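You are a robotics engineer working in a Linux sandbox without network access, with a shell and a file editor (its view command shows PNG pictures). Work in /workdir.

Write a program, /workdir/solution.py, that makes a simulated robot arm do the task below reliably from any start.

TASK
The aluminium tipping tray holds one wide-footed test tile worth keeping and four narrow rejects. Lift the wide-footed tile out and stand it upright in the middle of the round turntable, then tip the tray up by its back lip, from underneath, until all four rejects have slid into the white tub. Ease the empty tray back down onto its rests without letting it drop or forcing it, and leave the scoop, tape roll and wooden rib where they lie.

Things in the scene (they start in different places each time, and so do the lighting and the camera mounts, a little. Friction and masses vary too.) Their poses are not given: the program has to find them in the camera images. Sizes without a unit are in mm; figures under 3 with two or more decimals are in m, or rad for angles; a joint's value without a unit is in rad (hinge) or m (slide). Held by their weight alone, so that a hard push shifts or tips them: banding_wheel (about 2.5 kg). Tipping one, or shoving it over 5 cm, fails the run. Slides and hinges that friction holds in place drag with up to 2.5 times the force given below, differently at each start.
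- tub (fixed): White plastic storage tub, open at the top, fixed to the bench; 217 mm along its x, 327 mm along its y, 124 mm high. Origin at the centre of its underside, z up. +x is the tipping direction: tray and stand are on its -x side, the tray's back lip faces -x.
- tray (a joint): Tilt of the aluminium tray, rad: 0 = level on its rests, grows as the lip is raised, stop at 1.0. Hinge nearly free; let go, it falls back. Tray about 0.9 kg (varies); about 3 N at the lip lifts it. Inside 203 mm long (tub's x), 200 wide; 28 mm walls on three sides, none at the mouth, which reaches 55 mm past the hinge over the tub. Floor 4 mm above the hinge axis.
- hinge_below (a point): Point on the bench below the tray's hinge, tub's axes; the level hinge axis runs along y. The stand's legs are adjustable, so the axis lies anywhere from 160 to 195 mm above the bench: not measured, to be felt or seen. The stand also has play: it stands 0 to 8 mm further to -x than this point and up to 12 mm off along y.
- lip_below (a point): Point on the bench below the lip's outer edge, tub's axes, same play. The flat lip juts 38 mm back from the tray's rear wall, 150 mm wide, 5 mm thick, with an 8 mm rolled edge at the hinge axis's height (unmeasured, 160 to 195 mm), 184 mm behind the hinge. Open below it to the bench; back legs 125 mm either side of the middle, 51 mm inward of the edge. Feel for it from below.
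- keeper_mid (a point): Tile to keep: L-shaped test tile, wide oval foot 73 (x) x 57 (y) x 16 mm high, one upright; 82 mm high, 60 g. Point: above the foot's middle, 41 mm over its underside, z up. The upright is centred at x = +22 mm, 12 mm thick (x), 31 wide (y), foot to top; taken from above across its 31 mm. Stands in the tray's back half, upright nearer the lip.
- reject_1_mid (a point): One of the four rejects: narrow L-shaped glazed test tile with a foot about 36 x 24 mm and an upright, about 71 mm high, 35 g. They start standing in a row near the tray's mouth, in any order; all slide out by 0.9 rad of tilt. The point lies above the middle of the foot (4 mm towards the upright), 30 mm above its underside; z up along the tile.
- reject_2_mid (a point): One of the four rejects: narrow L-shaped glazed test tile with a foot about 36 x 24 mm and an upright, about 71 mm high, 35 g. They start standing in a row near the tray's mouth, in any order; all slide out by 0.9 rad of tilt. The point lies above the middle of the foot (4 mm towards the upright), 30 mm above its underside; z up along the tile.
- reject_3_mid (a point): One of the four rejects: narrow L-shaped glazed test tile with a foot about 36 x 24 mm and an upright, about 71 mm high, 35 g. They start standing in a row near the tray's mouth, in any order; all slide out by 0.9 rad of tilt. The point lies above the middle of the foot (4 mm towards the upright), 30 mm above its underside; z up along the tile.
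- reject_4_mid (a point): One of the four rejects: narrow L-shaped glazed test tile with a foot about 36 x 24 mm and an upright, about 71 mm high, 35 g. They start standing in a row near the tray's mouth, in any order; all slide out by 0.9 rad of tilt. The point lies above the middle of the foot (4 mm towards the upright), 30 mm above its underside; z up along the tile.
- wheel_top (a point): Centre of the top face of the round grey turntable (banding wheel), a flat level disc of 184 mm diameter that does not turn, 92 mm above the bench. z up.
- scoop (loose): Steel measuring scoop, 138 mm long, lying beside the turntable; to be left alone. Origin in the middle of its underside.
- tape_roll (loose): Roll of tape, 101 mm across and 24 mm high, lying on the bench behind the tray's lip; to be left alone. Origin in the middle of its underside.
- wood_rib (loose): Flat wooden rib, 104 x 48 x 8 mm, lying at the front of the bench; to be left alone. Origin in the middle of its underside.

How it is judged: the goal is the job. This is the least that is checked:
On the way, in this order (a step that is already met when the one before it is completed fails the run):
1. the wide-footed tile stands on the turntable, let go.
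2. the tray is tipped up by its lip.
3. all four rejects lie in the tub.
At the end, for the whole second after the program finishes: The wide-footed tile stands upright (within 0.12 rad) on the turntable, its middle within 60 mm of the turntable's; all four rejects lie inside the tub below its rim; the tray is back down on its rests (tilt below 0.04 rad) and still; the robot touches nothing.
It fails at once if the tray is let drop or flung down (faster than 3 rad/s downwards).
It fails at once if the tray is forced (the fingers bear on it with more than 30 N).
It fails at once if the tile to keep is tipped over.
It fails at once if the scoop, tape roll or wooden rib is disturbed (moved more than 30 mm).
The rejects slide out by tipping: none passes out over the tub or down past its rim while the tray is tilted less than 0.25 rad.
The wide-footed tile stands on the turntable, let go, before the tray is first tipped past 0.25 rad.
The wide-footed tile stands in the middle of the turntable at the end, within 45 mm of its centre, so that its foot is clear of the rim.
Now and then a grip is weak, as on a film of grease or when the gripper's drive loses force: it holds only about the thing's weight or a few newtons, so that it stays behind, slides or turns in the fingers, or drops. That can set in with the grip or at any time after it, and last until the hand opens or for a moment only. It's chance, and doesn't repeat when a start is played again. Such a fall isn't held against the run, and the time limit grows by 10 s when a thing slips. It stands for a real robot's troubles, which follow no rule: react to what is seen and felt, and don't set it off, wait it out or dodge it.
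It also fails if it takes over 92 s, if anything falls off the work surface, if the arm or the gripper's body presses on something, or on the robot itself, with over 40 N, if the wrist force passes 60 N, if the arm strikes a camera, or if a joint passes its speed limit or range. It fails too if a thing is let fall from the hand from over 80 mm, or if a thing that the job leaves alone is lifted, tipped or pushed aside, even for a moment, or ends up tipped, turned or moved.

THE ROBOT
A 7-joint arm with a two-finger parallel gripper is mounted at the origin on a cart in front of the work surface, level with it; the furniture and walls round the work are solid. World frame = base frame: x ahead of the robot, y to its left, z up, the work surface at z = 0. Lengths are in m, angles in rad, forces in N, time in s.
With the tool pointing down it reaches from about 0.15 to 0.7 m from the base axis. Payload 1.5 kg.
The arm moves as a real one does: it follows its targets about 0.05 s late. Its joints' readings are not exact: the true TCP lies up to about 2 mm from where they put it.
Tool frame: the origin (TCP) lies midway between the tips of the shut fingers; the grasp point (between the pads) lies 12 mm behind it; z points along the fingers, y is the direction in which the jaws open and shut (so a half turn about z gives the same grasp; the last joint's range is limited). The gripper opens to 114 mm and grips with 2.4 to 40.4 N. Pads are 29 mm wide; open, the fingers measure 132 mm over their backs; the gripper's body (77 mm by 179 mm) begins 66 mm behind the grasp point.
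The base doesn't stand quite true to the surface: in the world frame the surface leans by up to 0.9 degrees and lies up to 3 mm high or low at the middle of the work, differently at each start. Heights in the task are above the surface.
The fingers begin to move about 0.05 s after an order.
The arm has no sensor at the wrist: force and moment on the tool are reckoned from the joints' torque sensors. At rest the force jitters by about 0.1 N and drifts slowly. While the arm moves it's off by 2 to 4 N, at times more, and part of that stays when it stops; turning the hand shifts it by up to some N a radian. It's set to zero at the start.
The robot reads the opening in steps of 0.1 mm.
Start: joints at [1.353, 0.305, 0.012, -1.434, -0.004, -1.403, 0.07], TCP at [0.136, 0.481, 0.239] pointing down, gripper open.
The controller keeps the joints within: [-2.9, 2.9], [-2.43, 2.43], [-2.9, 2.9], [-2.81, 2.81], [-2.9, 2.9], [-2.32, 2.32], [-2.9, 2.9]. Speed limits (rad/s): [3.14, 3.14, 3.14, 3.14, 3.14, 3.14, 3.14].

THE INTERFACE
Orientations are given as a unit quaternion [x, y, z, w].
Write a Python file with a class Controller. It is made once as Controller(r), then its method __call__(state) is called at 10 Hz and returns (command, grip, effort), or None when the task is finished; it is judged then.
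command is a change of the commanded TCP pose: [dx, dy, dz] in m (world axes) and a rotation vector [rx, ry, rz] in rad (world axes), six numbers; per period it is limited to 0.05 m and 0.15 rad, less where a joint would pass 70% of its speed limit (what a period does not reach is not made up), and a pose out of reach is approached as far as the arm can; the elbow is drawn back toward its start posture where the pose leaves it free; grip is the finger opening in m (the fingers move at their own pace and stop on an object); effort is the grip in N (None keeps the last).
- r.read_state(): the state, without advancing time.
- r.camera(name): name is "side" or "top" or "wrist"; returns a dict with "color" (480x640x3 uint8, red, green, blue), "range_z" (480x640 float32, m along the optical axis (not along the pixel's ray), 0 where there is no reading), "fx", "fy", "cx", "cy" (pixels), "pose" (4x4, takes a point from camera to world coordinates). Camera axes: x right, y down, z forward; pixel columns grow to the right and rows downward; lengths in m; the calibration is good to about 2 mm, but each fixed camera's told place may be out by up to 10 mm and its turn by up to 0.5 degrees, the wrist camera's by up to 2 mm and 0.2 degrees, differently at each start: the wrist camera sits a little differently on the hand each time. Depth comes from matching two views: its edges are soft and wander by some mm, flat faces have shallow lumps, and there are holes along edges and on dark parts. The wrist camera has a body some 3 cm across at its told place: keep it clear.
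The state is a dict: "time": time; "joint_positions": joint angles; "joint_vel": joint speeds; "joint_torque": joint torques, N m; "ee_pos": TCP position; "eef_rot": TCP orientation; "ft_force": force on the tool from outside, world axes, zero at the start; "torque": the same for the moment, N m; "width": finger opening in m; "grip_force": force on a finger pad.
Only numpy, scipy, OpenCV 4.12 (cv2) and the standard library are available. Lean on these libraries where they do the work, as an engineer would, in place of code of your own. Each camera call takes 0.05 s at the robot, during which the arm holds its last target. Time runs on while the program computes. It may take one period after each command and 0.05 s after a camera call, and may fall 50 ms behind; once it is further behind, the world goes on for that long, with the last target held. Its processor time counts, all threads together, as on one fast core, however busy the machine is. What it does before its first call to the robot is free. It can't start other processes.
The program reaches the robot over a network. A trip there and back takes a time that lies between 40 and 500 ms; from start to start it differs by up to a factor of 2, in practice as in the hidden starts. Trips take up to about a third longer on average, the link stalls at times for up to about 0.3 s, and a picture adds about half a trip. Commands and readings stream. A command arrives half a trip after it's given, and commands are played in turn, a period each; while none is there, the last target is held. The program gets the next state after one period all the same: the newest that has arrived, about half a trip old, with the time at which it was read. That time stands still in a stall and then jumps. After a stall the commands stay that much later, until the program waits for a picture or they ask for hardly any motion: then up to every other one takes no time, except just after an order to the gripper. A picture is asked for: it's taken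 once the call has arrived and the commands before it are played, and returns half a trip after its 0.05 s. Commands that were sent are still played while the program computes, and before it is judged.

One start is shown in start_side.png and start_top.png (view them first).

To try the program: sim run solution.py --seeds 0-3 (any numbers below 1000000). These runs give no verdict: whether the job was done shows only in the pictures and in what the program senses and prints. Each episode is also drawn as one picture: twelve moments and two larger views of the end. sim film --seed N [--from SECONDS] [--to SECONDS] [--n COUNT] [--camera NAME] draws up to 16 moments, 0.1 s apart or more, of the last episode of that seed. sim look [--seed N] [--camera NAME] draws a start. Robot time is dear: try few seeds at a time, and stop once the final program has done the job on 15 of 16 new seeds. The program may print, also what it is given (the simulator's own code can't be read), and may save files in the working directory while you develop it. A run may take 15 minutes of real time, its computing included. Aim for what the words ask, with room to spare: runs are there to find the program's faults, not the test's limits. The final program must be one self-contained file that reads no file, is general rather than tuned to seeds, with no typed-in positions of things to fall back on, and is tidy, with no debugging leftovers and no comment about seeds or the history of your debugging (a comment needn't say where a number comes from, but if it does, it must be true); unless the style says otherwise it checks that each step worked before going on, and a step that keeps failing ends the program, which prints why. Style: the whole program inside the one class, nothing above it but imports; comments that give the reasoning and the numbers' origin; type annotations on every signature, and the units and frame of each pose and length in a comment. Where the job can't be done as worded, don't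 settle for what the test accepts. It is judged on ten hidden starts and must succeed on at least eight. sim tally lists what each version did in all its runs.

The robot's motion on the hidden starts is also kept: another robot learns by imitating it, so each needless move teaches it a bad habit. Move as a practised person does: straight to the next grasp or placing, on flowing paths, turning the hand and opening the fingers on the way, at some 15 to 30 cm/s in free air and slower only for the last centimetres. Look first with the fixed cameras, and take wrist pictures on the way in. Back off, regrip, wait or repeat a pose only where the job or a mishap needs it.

View /workdir/start_side.png

View /workdir/start_top.png

```bash
cd /workdir; ls -la; sim --help; sim run --help; sim look --help; sim film --help; python3 -V; nproc; python3 -c "import matplotlib; print(matplotlib.__version__)"
```

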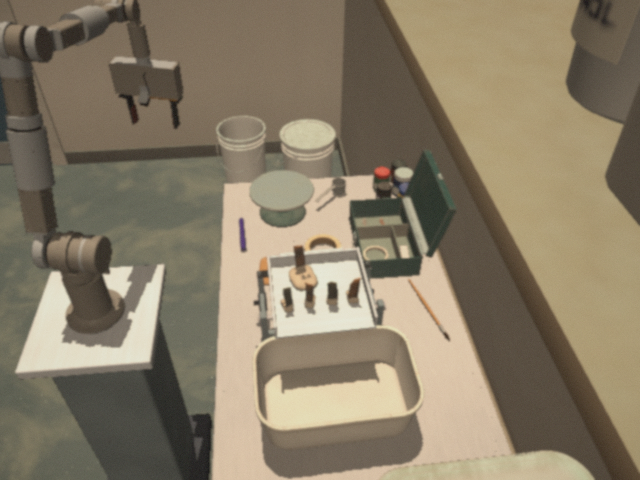

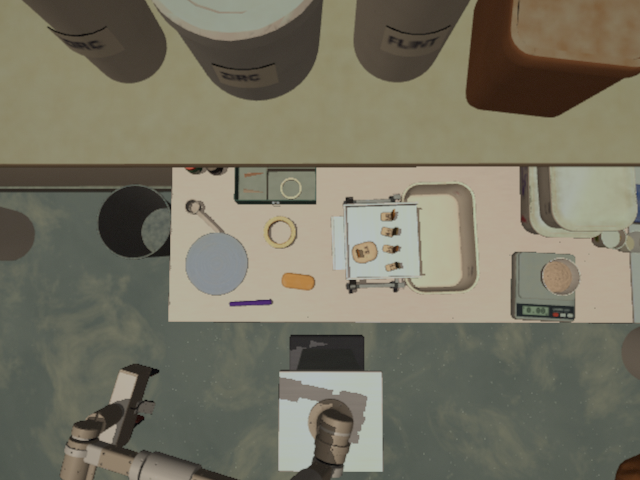

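```text
total 764
drwxr-xr-x  3 agent agent   4096 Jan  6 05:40 .
drwxr-xr-x 23 root  root    4096 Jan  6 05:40 ..
drwxr-xr-x  2 agent agent   4096 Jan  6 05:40 pics
-rw-r--r--  1 agent agent 440285 Jan  1  1970 start_side.png
-rw-r--r--  1 agent agent 325388 Jan  1  1970 start_top.png
usage: sim [-h] {run,look,film,tally} ...

positional arguments:
  {run,look,film,tally}

options:
  -h, --help            show this help message and exit
usage: sim run [-h] [--seeds SEEDS] [--film] program

positional arguments:
  program

options:
  -h, --help     show this help message and exit
  --seeds SEEDS
  --film
usage: sim look [-h] [--seed SEED] [--camera CAMERA]

options:
  -h, --help       show this help message and exit
  --seed SEED
  --camera CAMERA
usage: sim film [-h] [--seed SEED] [--from START] [--to STOP] [--n N]
                [--camera CAMERA]

options:
  -h, --help       show this help message and exit
  --seed SEED
  --from START
  --to STOP
  --n N
  --camera CAMERA
Python 3.13.15
4
Traceback (most recent call last):
  File "<string>", line 1, in <module>
    import matplotlib; print(matplotlib.__version__)
    ^^^^^^^^^^^^^^^^^
ModuleNotFoundError: No module named 'matplotlib'
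```

```bash
cd /workdir; mkdir -p data; cat > grab.py <<'E'
import numpy as np, pickle, time, os
class Controller:
    def __init__(self, r):
        self.r=r; self.n=0
        d={'s':r.read_state()}
        for c in ('top','side','wrist'):
            d[c]=r.camera(c); print(c, r.read_state()['time'])
        k=len(os.listdir('/workdir/data'))
        pickle.dump(d,open(f'/workdir/data/g{k}_{os.getpid()}.pkl','wb'))
        print(d['s'])
        for c in ('top','side','wrist'): print(c,d[c]['pose'].round(4),d[c]['fx'],d[c]['fy'],d[c]['cx'],d[c]['cy'])
    def __call__(self,s):
        self.n+=1
        print(s['time'])
        if self.n>3: return None
        return np.zeros(6),0.114,None
E
sim run grab.py --seeds 0-3; ls data pics; sim tally
```

```text
seed 0: ran (2.7 s)
  peaks (forces smoothed over 0.04 s; joint_speed as a share of its limit): {'wrist_N': 0.05, 'joint_speed': 0.0}
  printed:
    top 0.2333
    side 0.5417
    wrist 0.8833
    {'time': 0.0, 'joint_positions': array([ 1.35475575e+00,  3.04905290e-01,  1.45555374e-02, -1.43876725e+00,
            1.26653640e-03, -1.40271150e+00,  6.91118443e-02]), 'joint_vel': array([-0.00072625, -0.0008659 , -0.00102085, -0.00020182, -0.00057627,
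           -0.00015725,  0.00053047]), 'joint_torque': array([ -0.05722647, -20.1515416 ,  -0.65911064,   8.27761263,
            -0.43570921,  -0.36026431,   0.02492191]), 'ee_pos': array([0.1321247 , 0.48034999, 0.23646884]), 'eef_rot': array([ 7.96282996e-01,  6.04913079e-01, -3.64134058e-03, -5.45947518e-04]), 'ft_force': array([0., 0., 0.]), 'torque': array([-0.00402182, -0.00260146, -0.00604945]), 'grip_force': 0.0, 'width': 0.11424}
    top [[-2.0000e-04 -9.9650e-01  8.3900e-02  4.3750e-01]
     [-1.0000e+00  8.0000e-04  6.9000e-03  4.2900e-02]
     [-7.0000e-03 -8.3900e-02 -9.9640e-01  1.4695e+00]
     [ 0.0000e+00  0.0000e+00  0.0000e+00  1.0000e+00]] 473.09818262734547 473.09818262734547 313.94887604224505 241.11019478318298
    side [[ 0.9933 -0.0932  0.0683  0.4347]
     [-0.1134 -0.6729  0.731  -0.9287]
     [-0.0222 -0.7339 -0.6789  1.0448]
     [ 0.      0.      0.      1.    ]] 551.5814687699066 551.5814687699066 317.90685492192335 238.30884395491563
    wrist [[ 0.9635 -0.2568 -0.0749  0.1678]
     [-0.2675 -0.9298 -0.2529  0.5467]
     [-0.0047  0.2637 -0.9646  0.4004]
     [ 0.      0.      0.      1.    ]] 359.60570951149225 359.60570951149225 318.3584037749857 239.53353358550336
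    0.8833
    0.9833
    1.0667
    1.1917
seed 1: ran (2.73 s)
  peaks (forces smoothed over 0.04 s; joint_speed as a share of its limit): {'wrist_N': 0.3, 'joint_speed': 0.0}
  printed:
    top 0.2417
    side 0.5667
    wrist 0.925
    {'time': 0.0, 'joint_positions': array([ 1.35486448e+00,  3.04912874e-01,  1.44604898e-02, -1.43874913e+00,
            9.13318636e-04, -1.40009264e+00,  6.93724050e-02]), 'joint_vel': array([-0.00127403, -0.00068793,  0.00192616,  0.00173361, -0.00320286,
           -0.00217158, -0.00058639]), 'joint_torque': array([-3.19921502e-01, -1.98697837e+01, -6.95779413e-01,  8.32865050e+00,
           -3.47877319e-01,  5.69158711e-03,  2.40624313e-02]), 'ee_pos': array([0.13239283, 0.48115342, 0.23648266]), 'eef_rot': array([ 0.79634254,  0.60483929, -0.00252821, -0.00126954]), 'ft_force': array([0., 0., 0.]), 'torque': array([ 0.00596966, -0.0136583 ,  0.00404095]), 'grip_force': 0.0, 'width': 0.11424}
    top [[-0.0191 -0.9987  0.0476  0.4501]
     [-0.9998  0.0189 -0.0048  0.0472]
     [ 0.0039 -0.0477 -0.9989  1.46  ]
     [ 0.      0.      0.      1.    ]] 473.09818262734547 473.09818262734547 313.94887604224505 241.11019478318298
    side [[ 0.9955 -0.0808  0.049   0.4655]
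     [-0.0918 -0.7052  0.7031 -0.9145]
     [-0.0223 -0.7044 -0.7094  1.0754]
     [ 0.      0.      0.      1.    ]] 551.5814687699066 551.5814687699066 317.90685492192335 238.30884395491563
    wrist [[ 0.9635 -0.2572 -0.0742  0.1679]
     [-0.2676 -0.9305 -0.2503  0.5472]
     [-0.0047  0.261  -0.9653  0.4006]
     [ 0.      0.      0.      1.    ]] 359.60570951149225 359.60570951149225 318.3584037749857 239.53353358550336
    0.925
    1.0333
    1.1167
    1.2083
seed 2: ran (2.45 s)
  peaks (forces smoothed over 0.04 s; joint_speed as a share of its limit): {'wrist_N': 0.08, 'joint_speed': 0.0}
  printed:
    top 0.2417
    side 0.4833
    wrist 0.7
    {'time': 0.0, 'joint_positions': array([ 1.35458896e+00,  3.04908701e-01,  1.45015694e-02, -1.43880004e+00,
           -2.52828070e-04, -1.39993851e+00,  6.90189133e-02]), 'joint_vel': array([ 0.00104996,  0.00013713,  0.00104481, -0.00047202, -0.00229923,
            0.00204337, -0.00158731]), 'joint_torque': array([-6.61016966e-02, -2.02175341e+01, -6.43327310e-01,  8.28705925e+00,
           -4.23974047e-01, -2.92016866e-02,  9.17830983e-04]), 'ee_pos': array([0.13287434, 0.4810862 , 0.23650314]), 'eef_rot': array([ 0.79624797,  0.60496606, -0.00211298, -0.00087807]), 'ft_force': array([0., 0., 0.]), 'torque': array([ 0.00150344,  0.00784353, -0.00427188]), 'grip_force': 0.0, 'width': 0.11424}
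    top [[-0.03   -0.9958  0.0859  0.4178]
     [-0.9994  0.0313  0.0142  0.021 ]
     [-0.0168 -0.0855 -0.9962  1.4913]
     [ 0.      0.      0.      1.    ]] 473.09818262734547 473.09818262734547 313.94887604224505 241.11019478318298
    side [[ 0.9946 -0.0754  0.0712  0.4555]
     [-0.1033 -0.6653  0.7394 -0.929 ]
     [-0.0083 -0.7428 -0.6695  1.0588]
     [ 0.      0.      0.      1.    ]] 551.5814687699066 551.5814687699066 317.90685492192335 238.30884395491563
    wrist [[ 0.9636 -0.2573 -0.0729  0.1682]
     [-0.2674 -0.9305 -0.2504  0.5471]
     [-0.0034  0.2608 -0.9654  0.4007]
     [ 0.      0.      0.      1.    ]] 359.60570951149225 359.60570951149225 318.3584037749857 239.53353358550336
    0.7
    0.8167
    0.9167
    1.0167
seed 3: ran (2.88 s)
  peaks (forces smoothed over 0.04 s; joint_speed as a share of its limit): {'wrist_N': 0.35, 'joint_speed': 0.01}
  printed:
    top 0.275
    side 0.6333
    wrist 1.0417
    {'time': 0.0, 'joint_positions': array([ 1.35048228e+00,  3.04904696e-01,  1.44874890e-02, -1.43877723e+00,
            1.01895789e-03, -1.39993122e+00,  6.78624019e-02]), 'joint_vel': array([-1.29713994e-02, -3.60546883e-05, -3.72350336e-03, -1.82616866e-03,
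            3.44834031e-03, -1.53848294e-03,  3.24645635e-03]), 'joint_torque': array([ 2.65093195e-01, -2.00997761e+01, -4.94964893e-01,  8.27273834e+00,
           -3.24268740e-01, -9.31550370e-03,  2.50969447e-02]), 'ee_pos': array([0.13446387, 0.48061932, 0.23647224]), 'eef_rot': array([ 0.79720805,  0.60369792, -0.00250786, -0.00136568]), 'ft_force': array([0., 0., 0.]), 'torque': array([-0.00397307, -0.00552328, -0.00844606]), 'grip_force': 0.0, 'width': 0.11424}
    top [[-0.0123 -0.9965  0.0825  0.4144]
     [-0.9999  0.0127  0.0046  0.0299]
     [-0.0056 -0.0824 -0.9966  1.4824]
     [ 0.      0.      0.      1.    ]] 473.09818262734547 473.09818262734547 313.94887604224505 241.11019478318298
    side [[ 0.9949 -0.0379  0.0932  0.4181]
     [-0.0936 -0.6872  0.7204 -0.9232]
     [ 0.0368 -0.7255 -0.6873  1.0589]
     [ 0.      0.      0.      1.    ]] 551.5814687699066 551.5814687699066 317.90685492192335 238.30884395491563
    wrist [[ 0.9627 -0.26   -0.0749  0.1702]
     [-0.2706 -0.9297 -0.25    0.5465]
     [-0.0047  0.2609 -0.9654  0.4006]
     [ 0.      0.      0.      1.    ]] 359.60570951149225 359.60570951149225 318.3584037749857 239.53353358550336
    1.0417
    1.15
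    1.2417
    1.325
seed 0 drawn, picture: /workdir/pics/film_4_0.png
seed 1 drawn, picture: /workdir/pics/film_4_1.png
seed 2 drawn, picture: /workdir/pics/film_4_2.png
seed 3 drawn, picture: /workdir/pics/film_4_3.png
4 run
data:
g0_869.pkl
g1_870.pkl
g2_868.pkl
g3_867.pkl

pics:
film_4_0.png
film_4_1.png
film_4_2.png
film_4_3.png
version 1, grab.py: 4 runs, on seeds 0-3; peak wrist force 0 N, highest fall 0 mm, largest shift of a thing to be left alone 0 mm
The program as it stands hasn't run.
```

```bash
cd /workdir; cat > viz.py <<'E'
import numpy as np, pickle, glob, cv2
def cloud(c):
    z=c['range_z']; v,u=np.mgrid[:480,:640]
    p=np.stack([(u-c['cx'])/c['fx']*z,(v-c['cy'])/c['fy']*z,z],-1)
    return p@c['pose'][:3,:3].T+c['pose'][:3,3]
def hm(z,lo=-0.02,hi=0.3): return cv2.applyColorMap(np.clip((z-lo)/(hi-lo)*255,0,255).astype(np.uint8),cv2.COLORMAP_TURBO)
if __name__=='__main__':
  rows=[];rows2=[]
  for f in sorted(glob.glob('data/g*.pkl')):
    d=pickle.load(open(f,'rb'))
    for n,R,sl in (('top',rows,np.s_[150:340,150:520]),('side',rows2,np.s_[150:460,190:480])):
        c=d[n];P=cloud(c);h=hm(P[...,2]);h[c['range_z']==0]=0
        R.append(cv2.resize(np.hstack([c['color'][...,::-1][sl],h[sl]]),None,fx=2.4 if n=='top' else 1.6,fy=2.4 if n=='top' else 1.6,interpolation=cv2.INTER_NEAREST))
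  cv2.imwrite('pics/t.png',np.vstack(rows));cv2.imwrite('pics/s.png',np.vstack([np.hstack(rows2[:2]),np.hstack(rows2[2:4])]))
  c=d['wrist'];P=cloud(c);h=hm(P[...,2]);h[c['range_z']==0]=0
  cv2.imwrite('pics/w.png',np.hstack([c['color'][...,::-1],h]))
E
python3 viz.py
```

View /workdir/pics/t.png

View /workdir/pics/s.png

View /workdir/pics/w.png

View /workdir/pics/film_4_0.png

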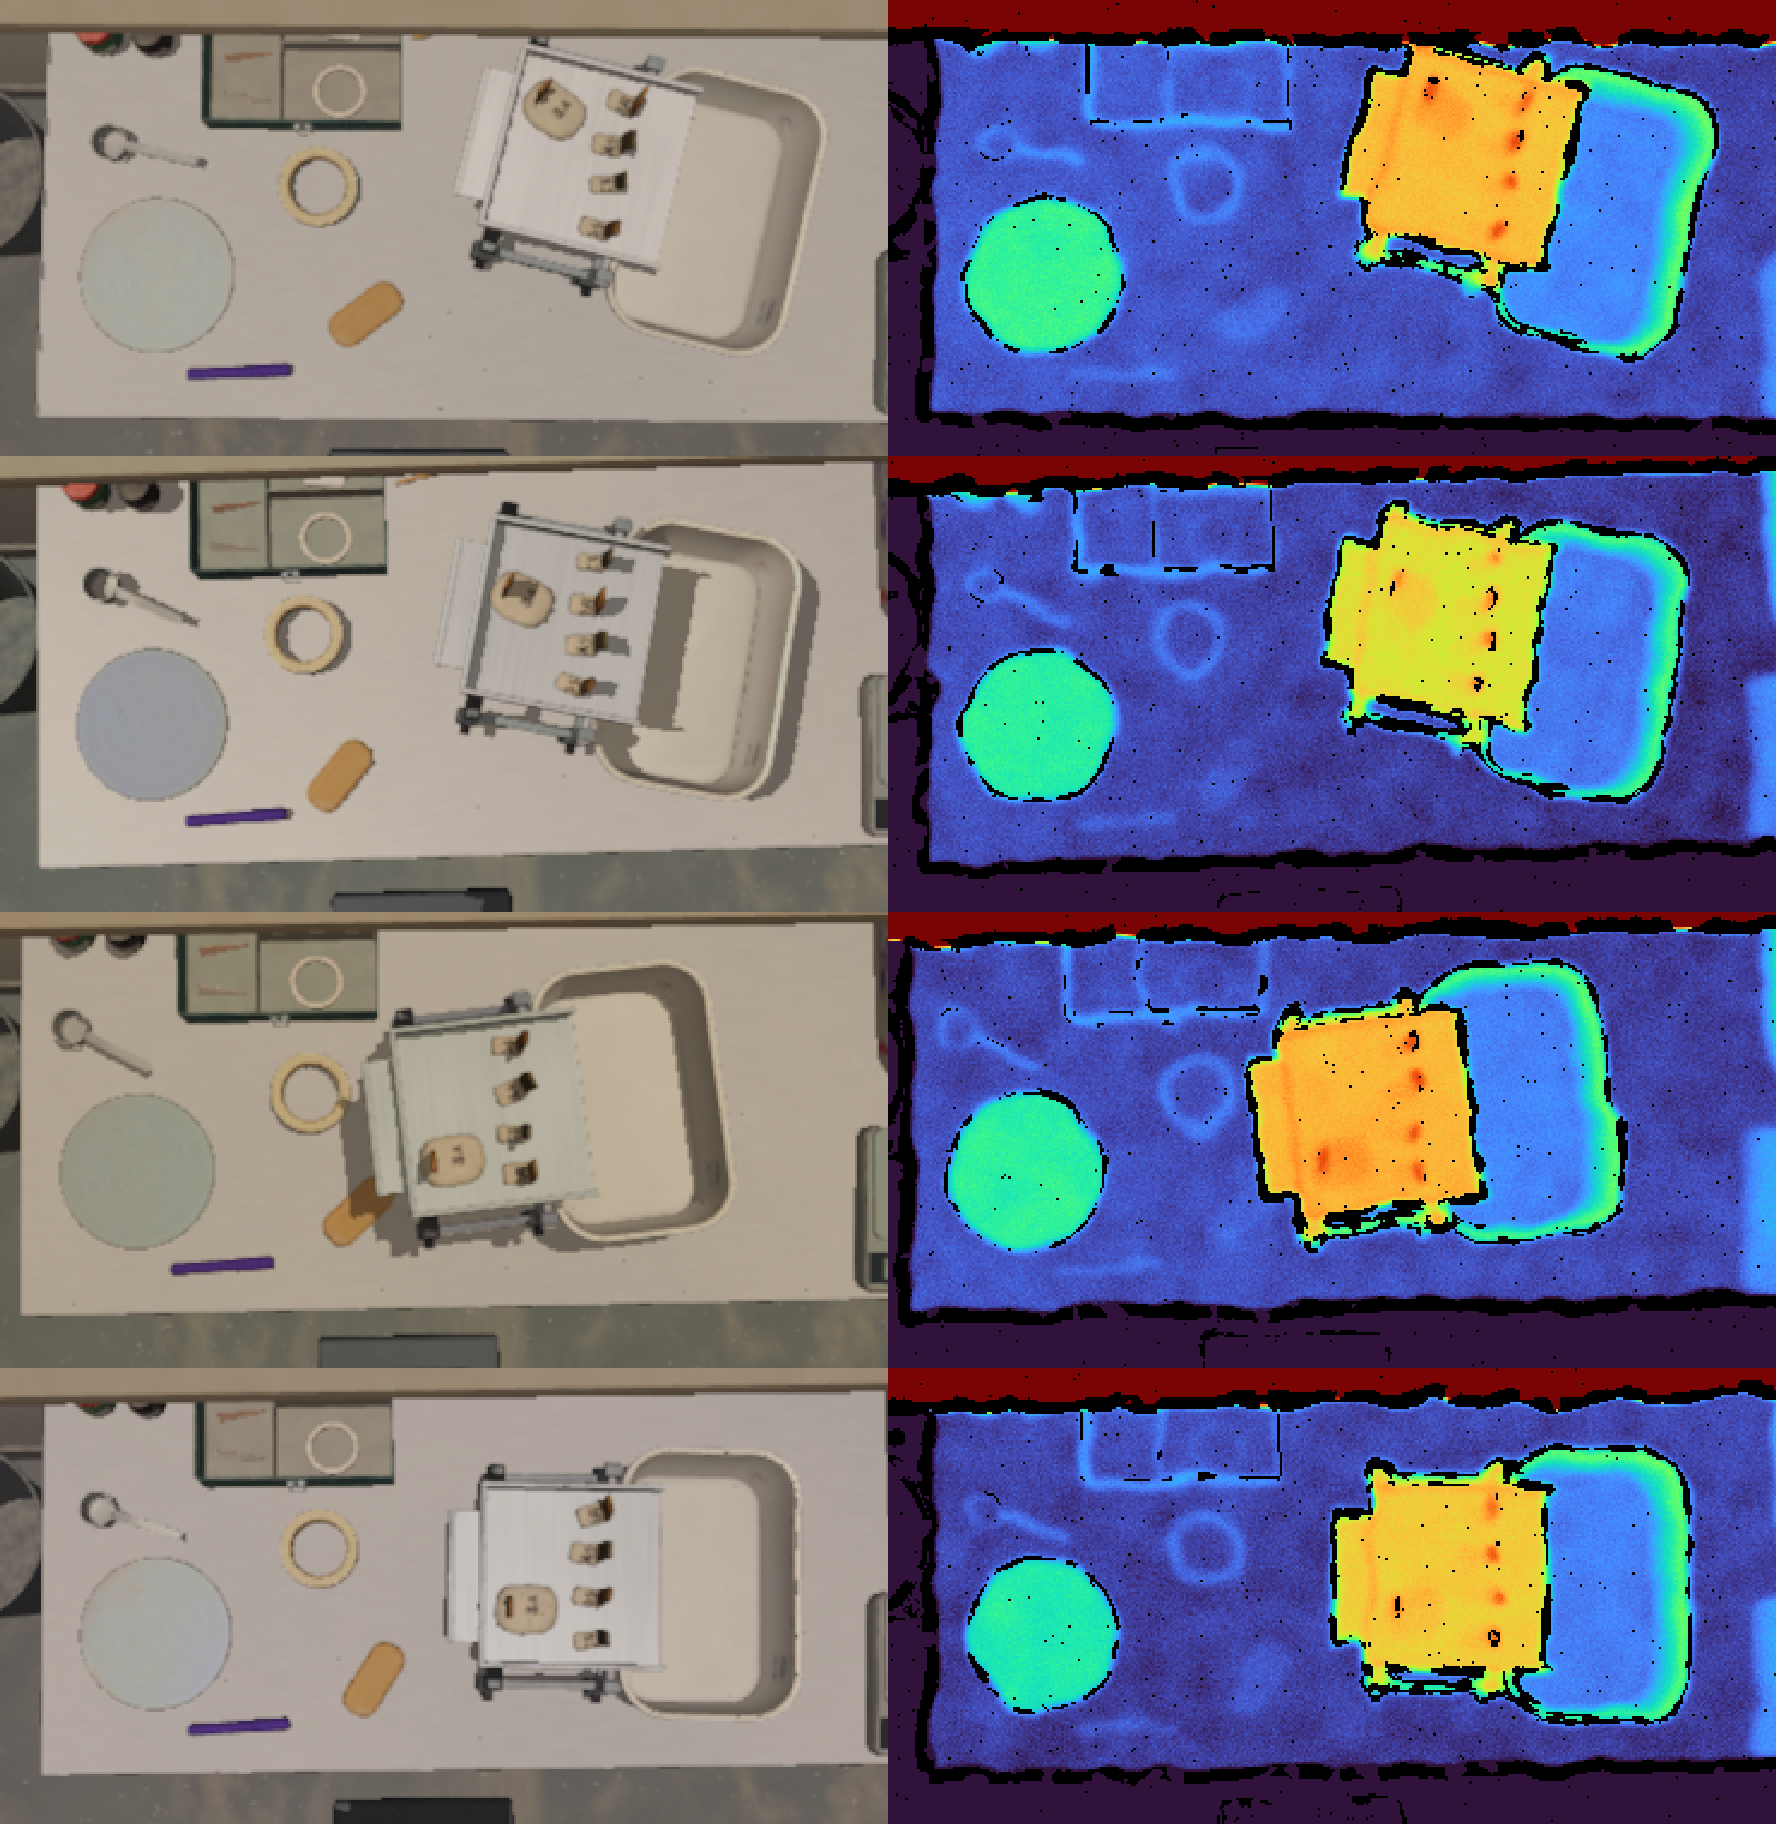

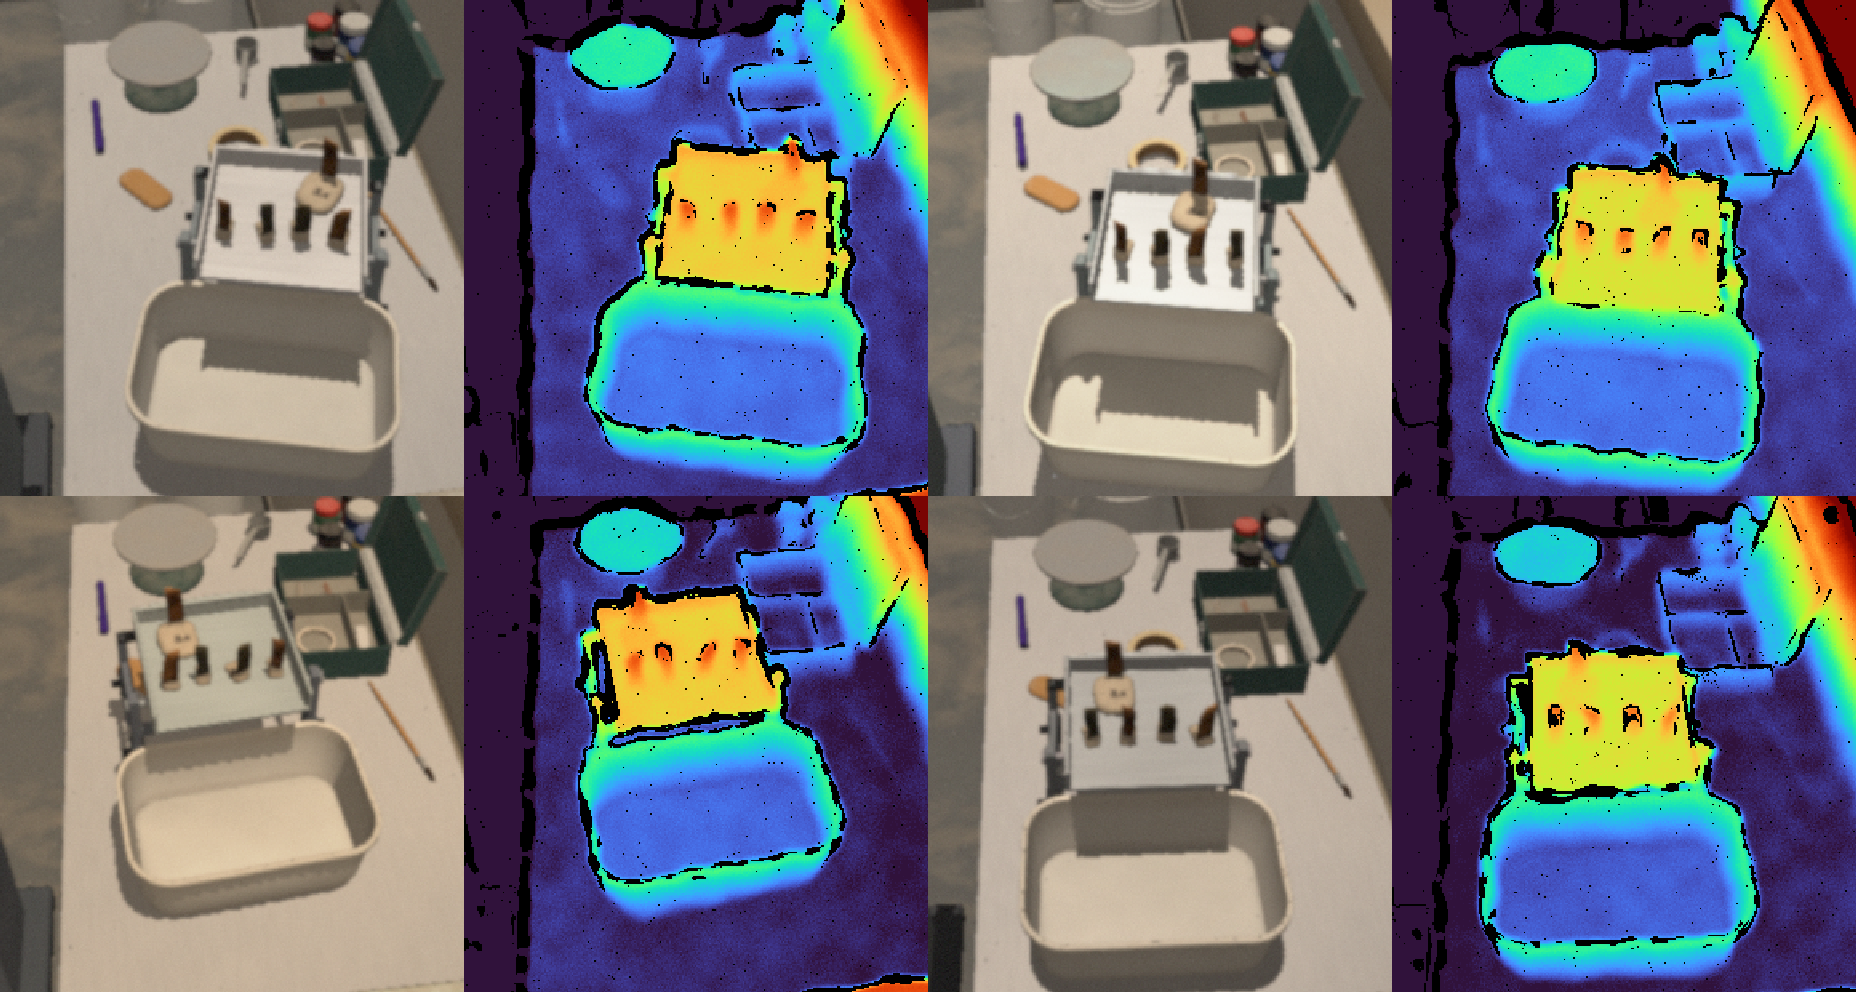

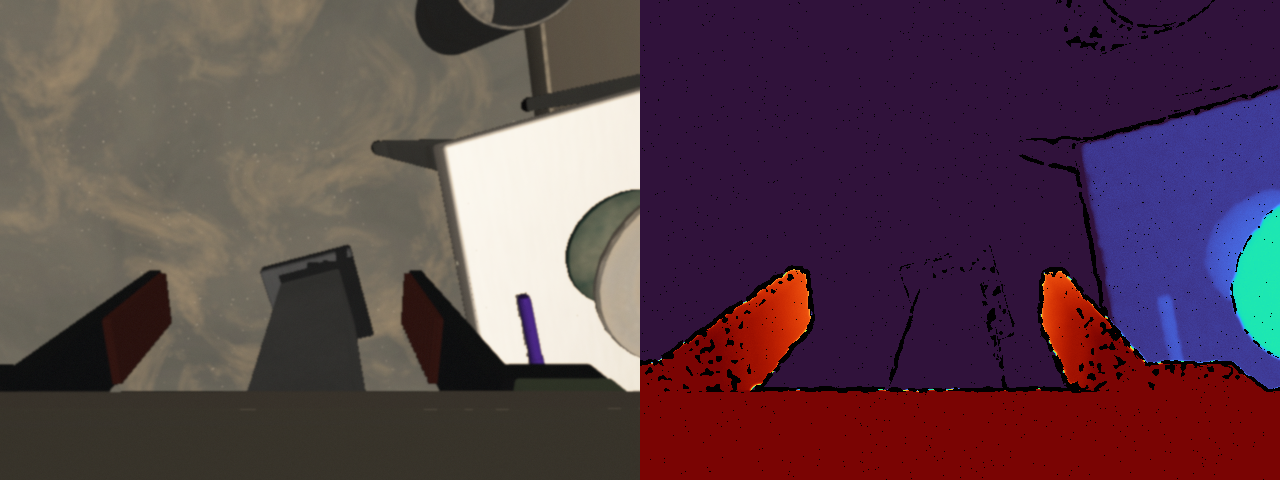

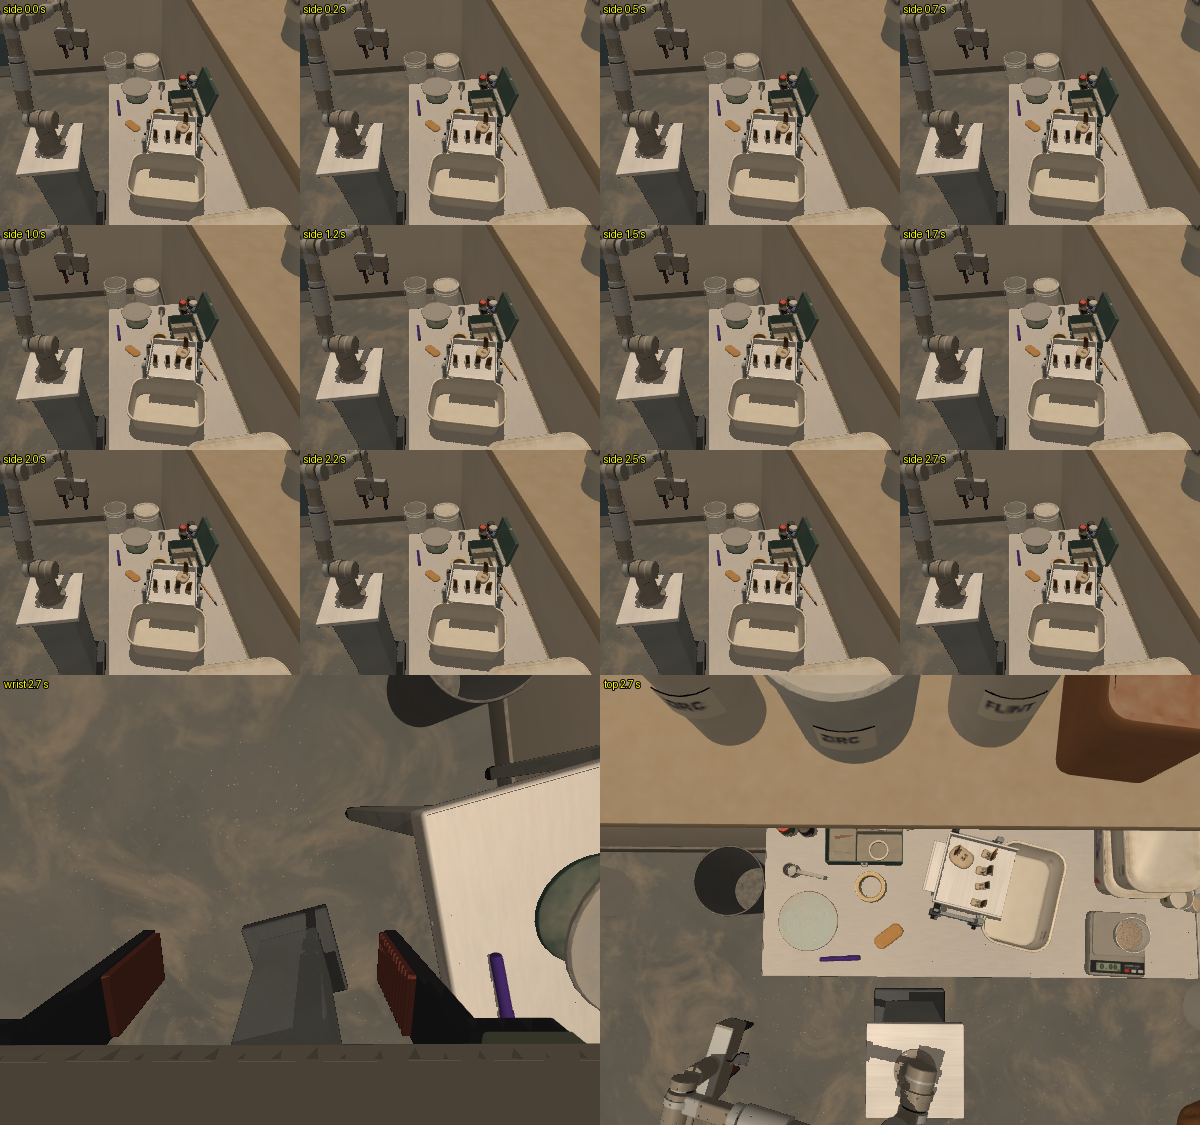

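```bash
cd /workdir; cat > env.py <<'E'
from viz import *
for f in sorted(glob.glob('data/g*.pkl')):
    d=pickle.load(open(f,'rb'))
    img=np.zeros((700,1800,3),np.uint8)
    for n in('top','side'):
        c=d[n];P=cloud(c)[c['range_z']>0];col=c['color'][c['range_z']>0][:,::-1]
        m=(P[:,1]>-0.4)&(P[:,1]<0.6)&(P[:,2]>-0.1)&(P[:,2]<1)&(P[:,0]>-.2)&(P[:,0]<1.2)
        img[(620-P[m,2]*600).astype(int),((P[m,0]+.2)*600).astype(int)]=col[m]
        m&=(P[:,0]>0.28)&(P[:,0]<0.68)
        img[(620-P[m,2]*600).astype(int),((P[m,1]+.4)*600+1000).astype(int)]=col[m]
    for k in range(-2,13): cv2.line(img,(int((k/10+.2)*600),680),(int((k/10+.2)*600),700),(0,255,0)); cv2.putText(img,str(k/10),(int((k/10+.2)*600),675),0,.4,(0,255,0))
    for k in range(-4,7): cv2.putText(img,'|'+str(k/10),(int((k/10+.4)*600+1000),675),0,.4,(0,255,0))
    for k in range(0,10): cv2.putText(img,'_'+str(k/10),(900,620-k*60),0,.4,(0,255,0))
    c=d['top'];P=cloud(c)[c['range_z']>0]; m=(P[:,2]>0.4)&(P[:,0]>0.5)&(abs(P[:,1])<.3); print(np.percentile(P[m,0],0.5),np.percentile(P[m,2],[1,30]))
cv2.imwrite('pics/e.png',img)
E
python3 env.py; sim look --seed 5 --camera side
```

View /workdir/pics/e.png

```text
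0.5980361060199112 [0.84186865 0.85092145]
0.5954970043167689 [0.84096414 0.8487197 ]
0.5961186437120937 [0.83462293 0.84169938]
0.5815032078967046 [0.83986022 0.84713185]
picture: /workdir/pics/look_1.png
```

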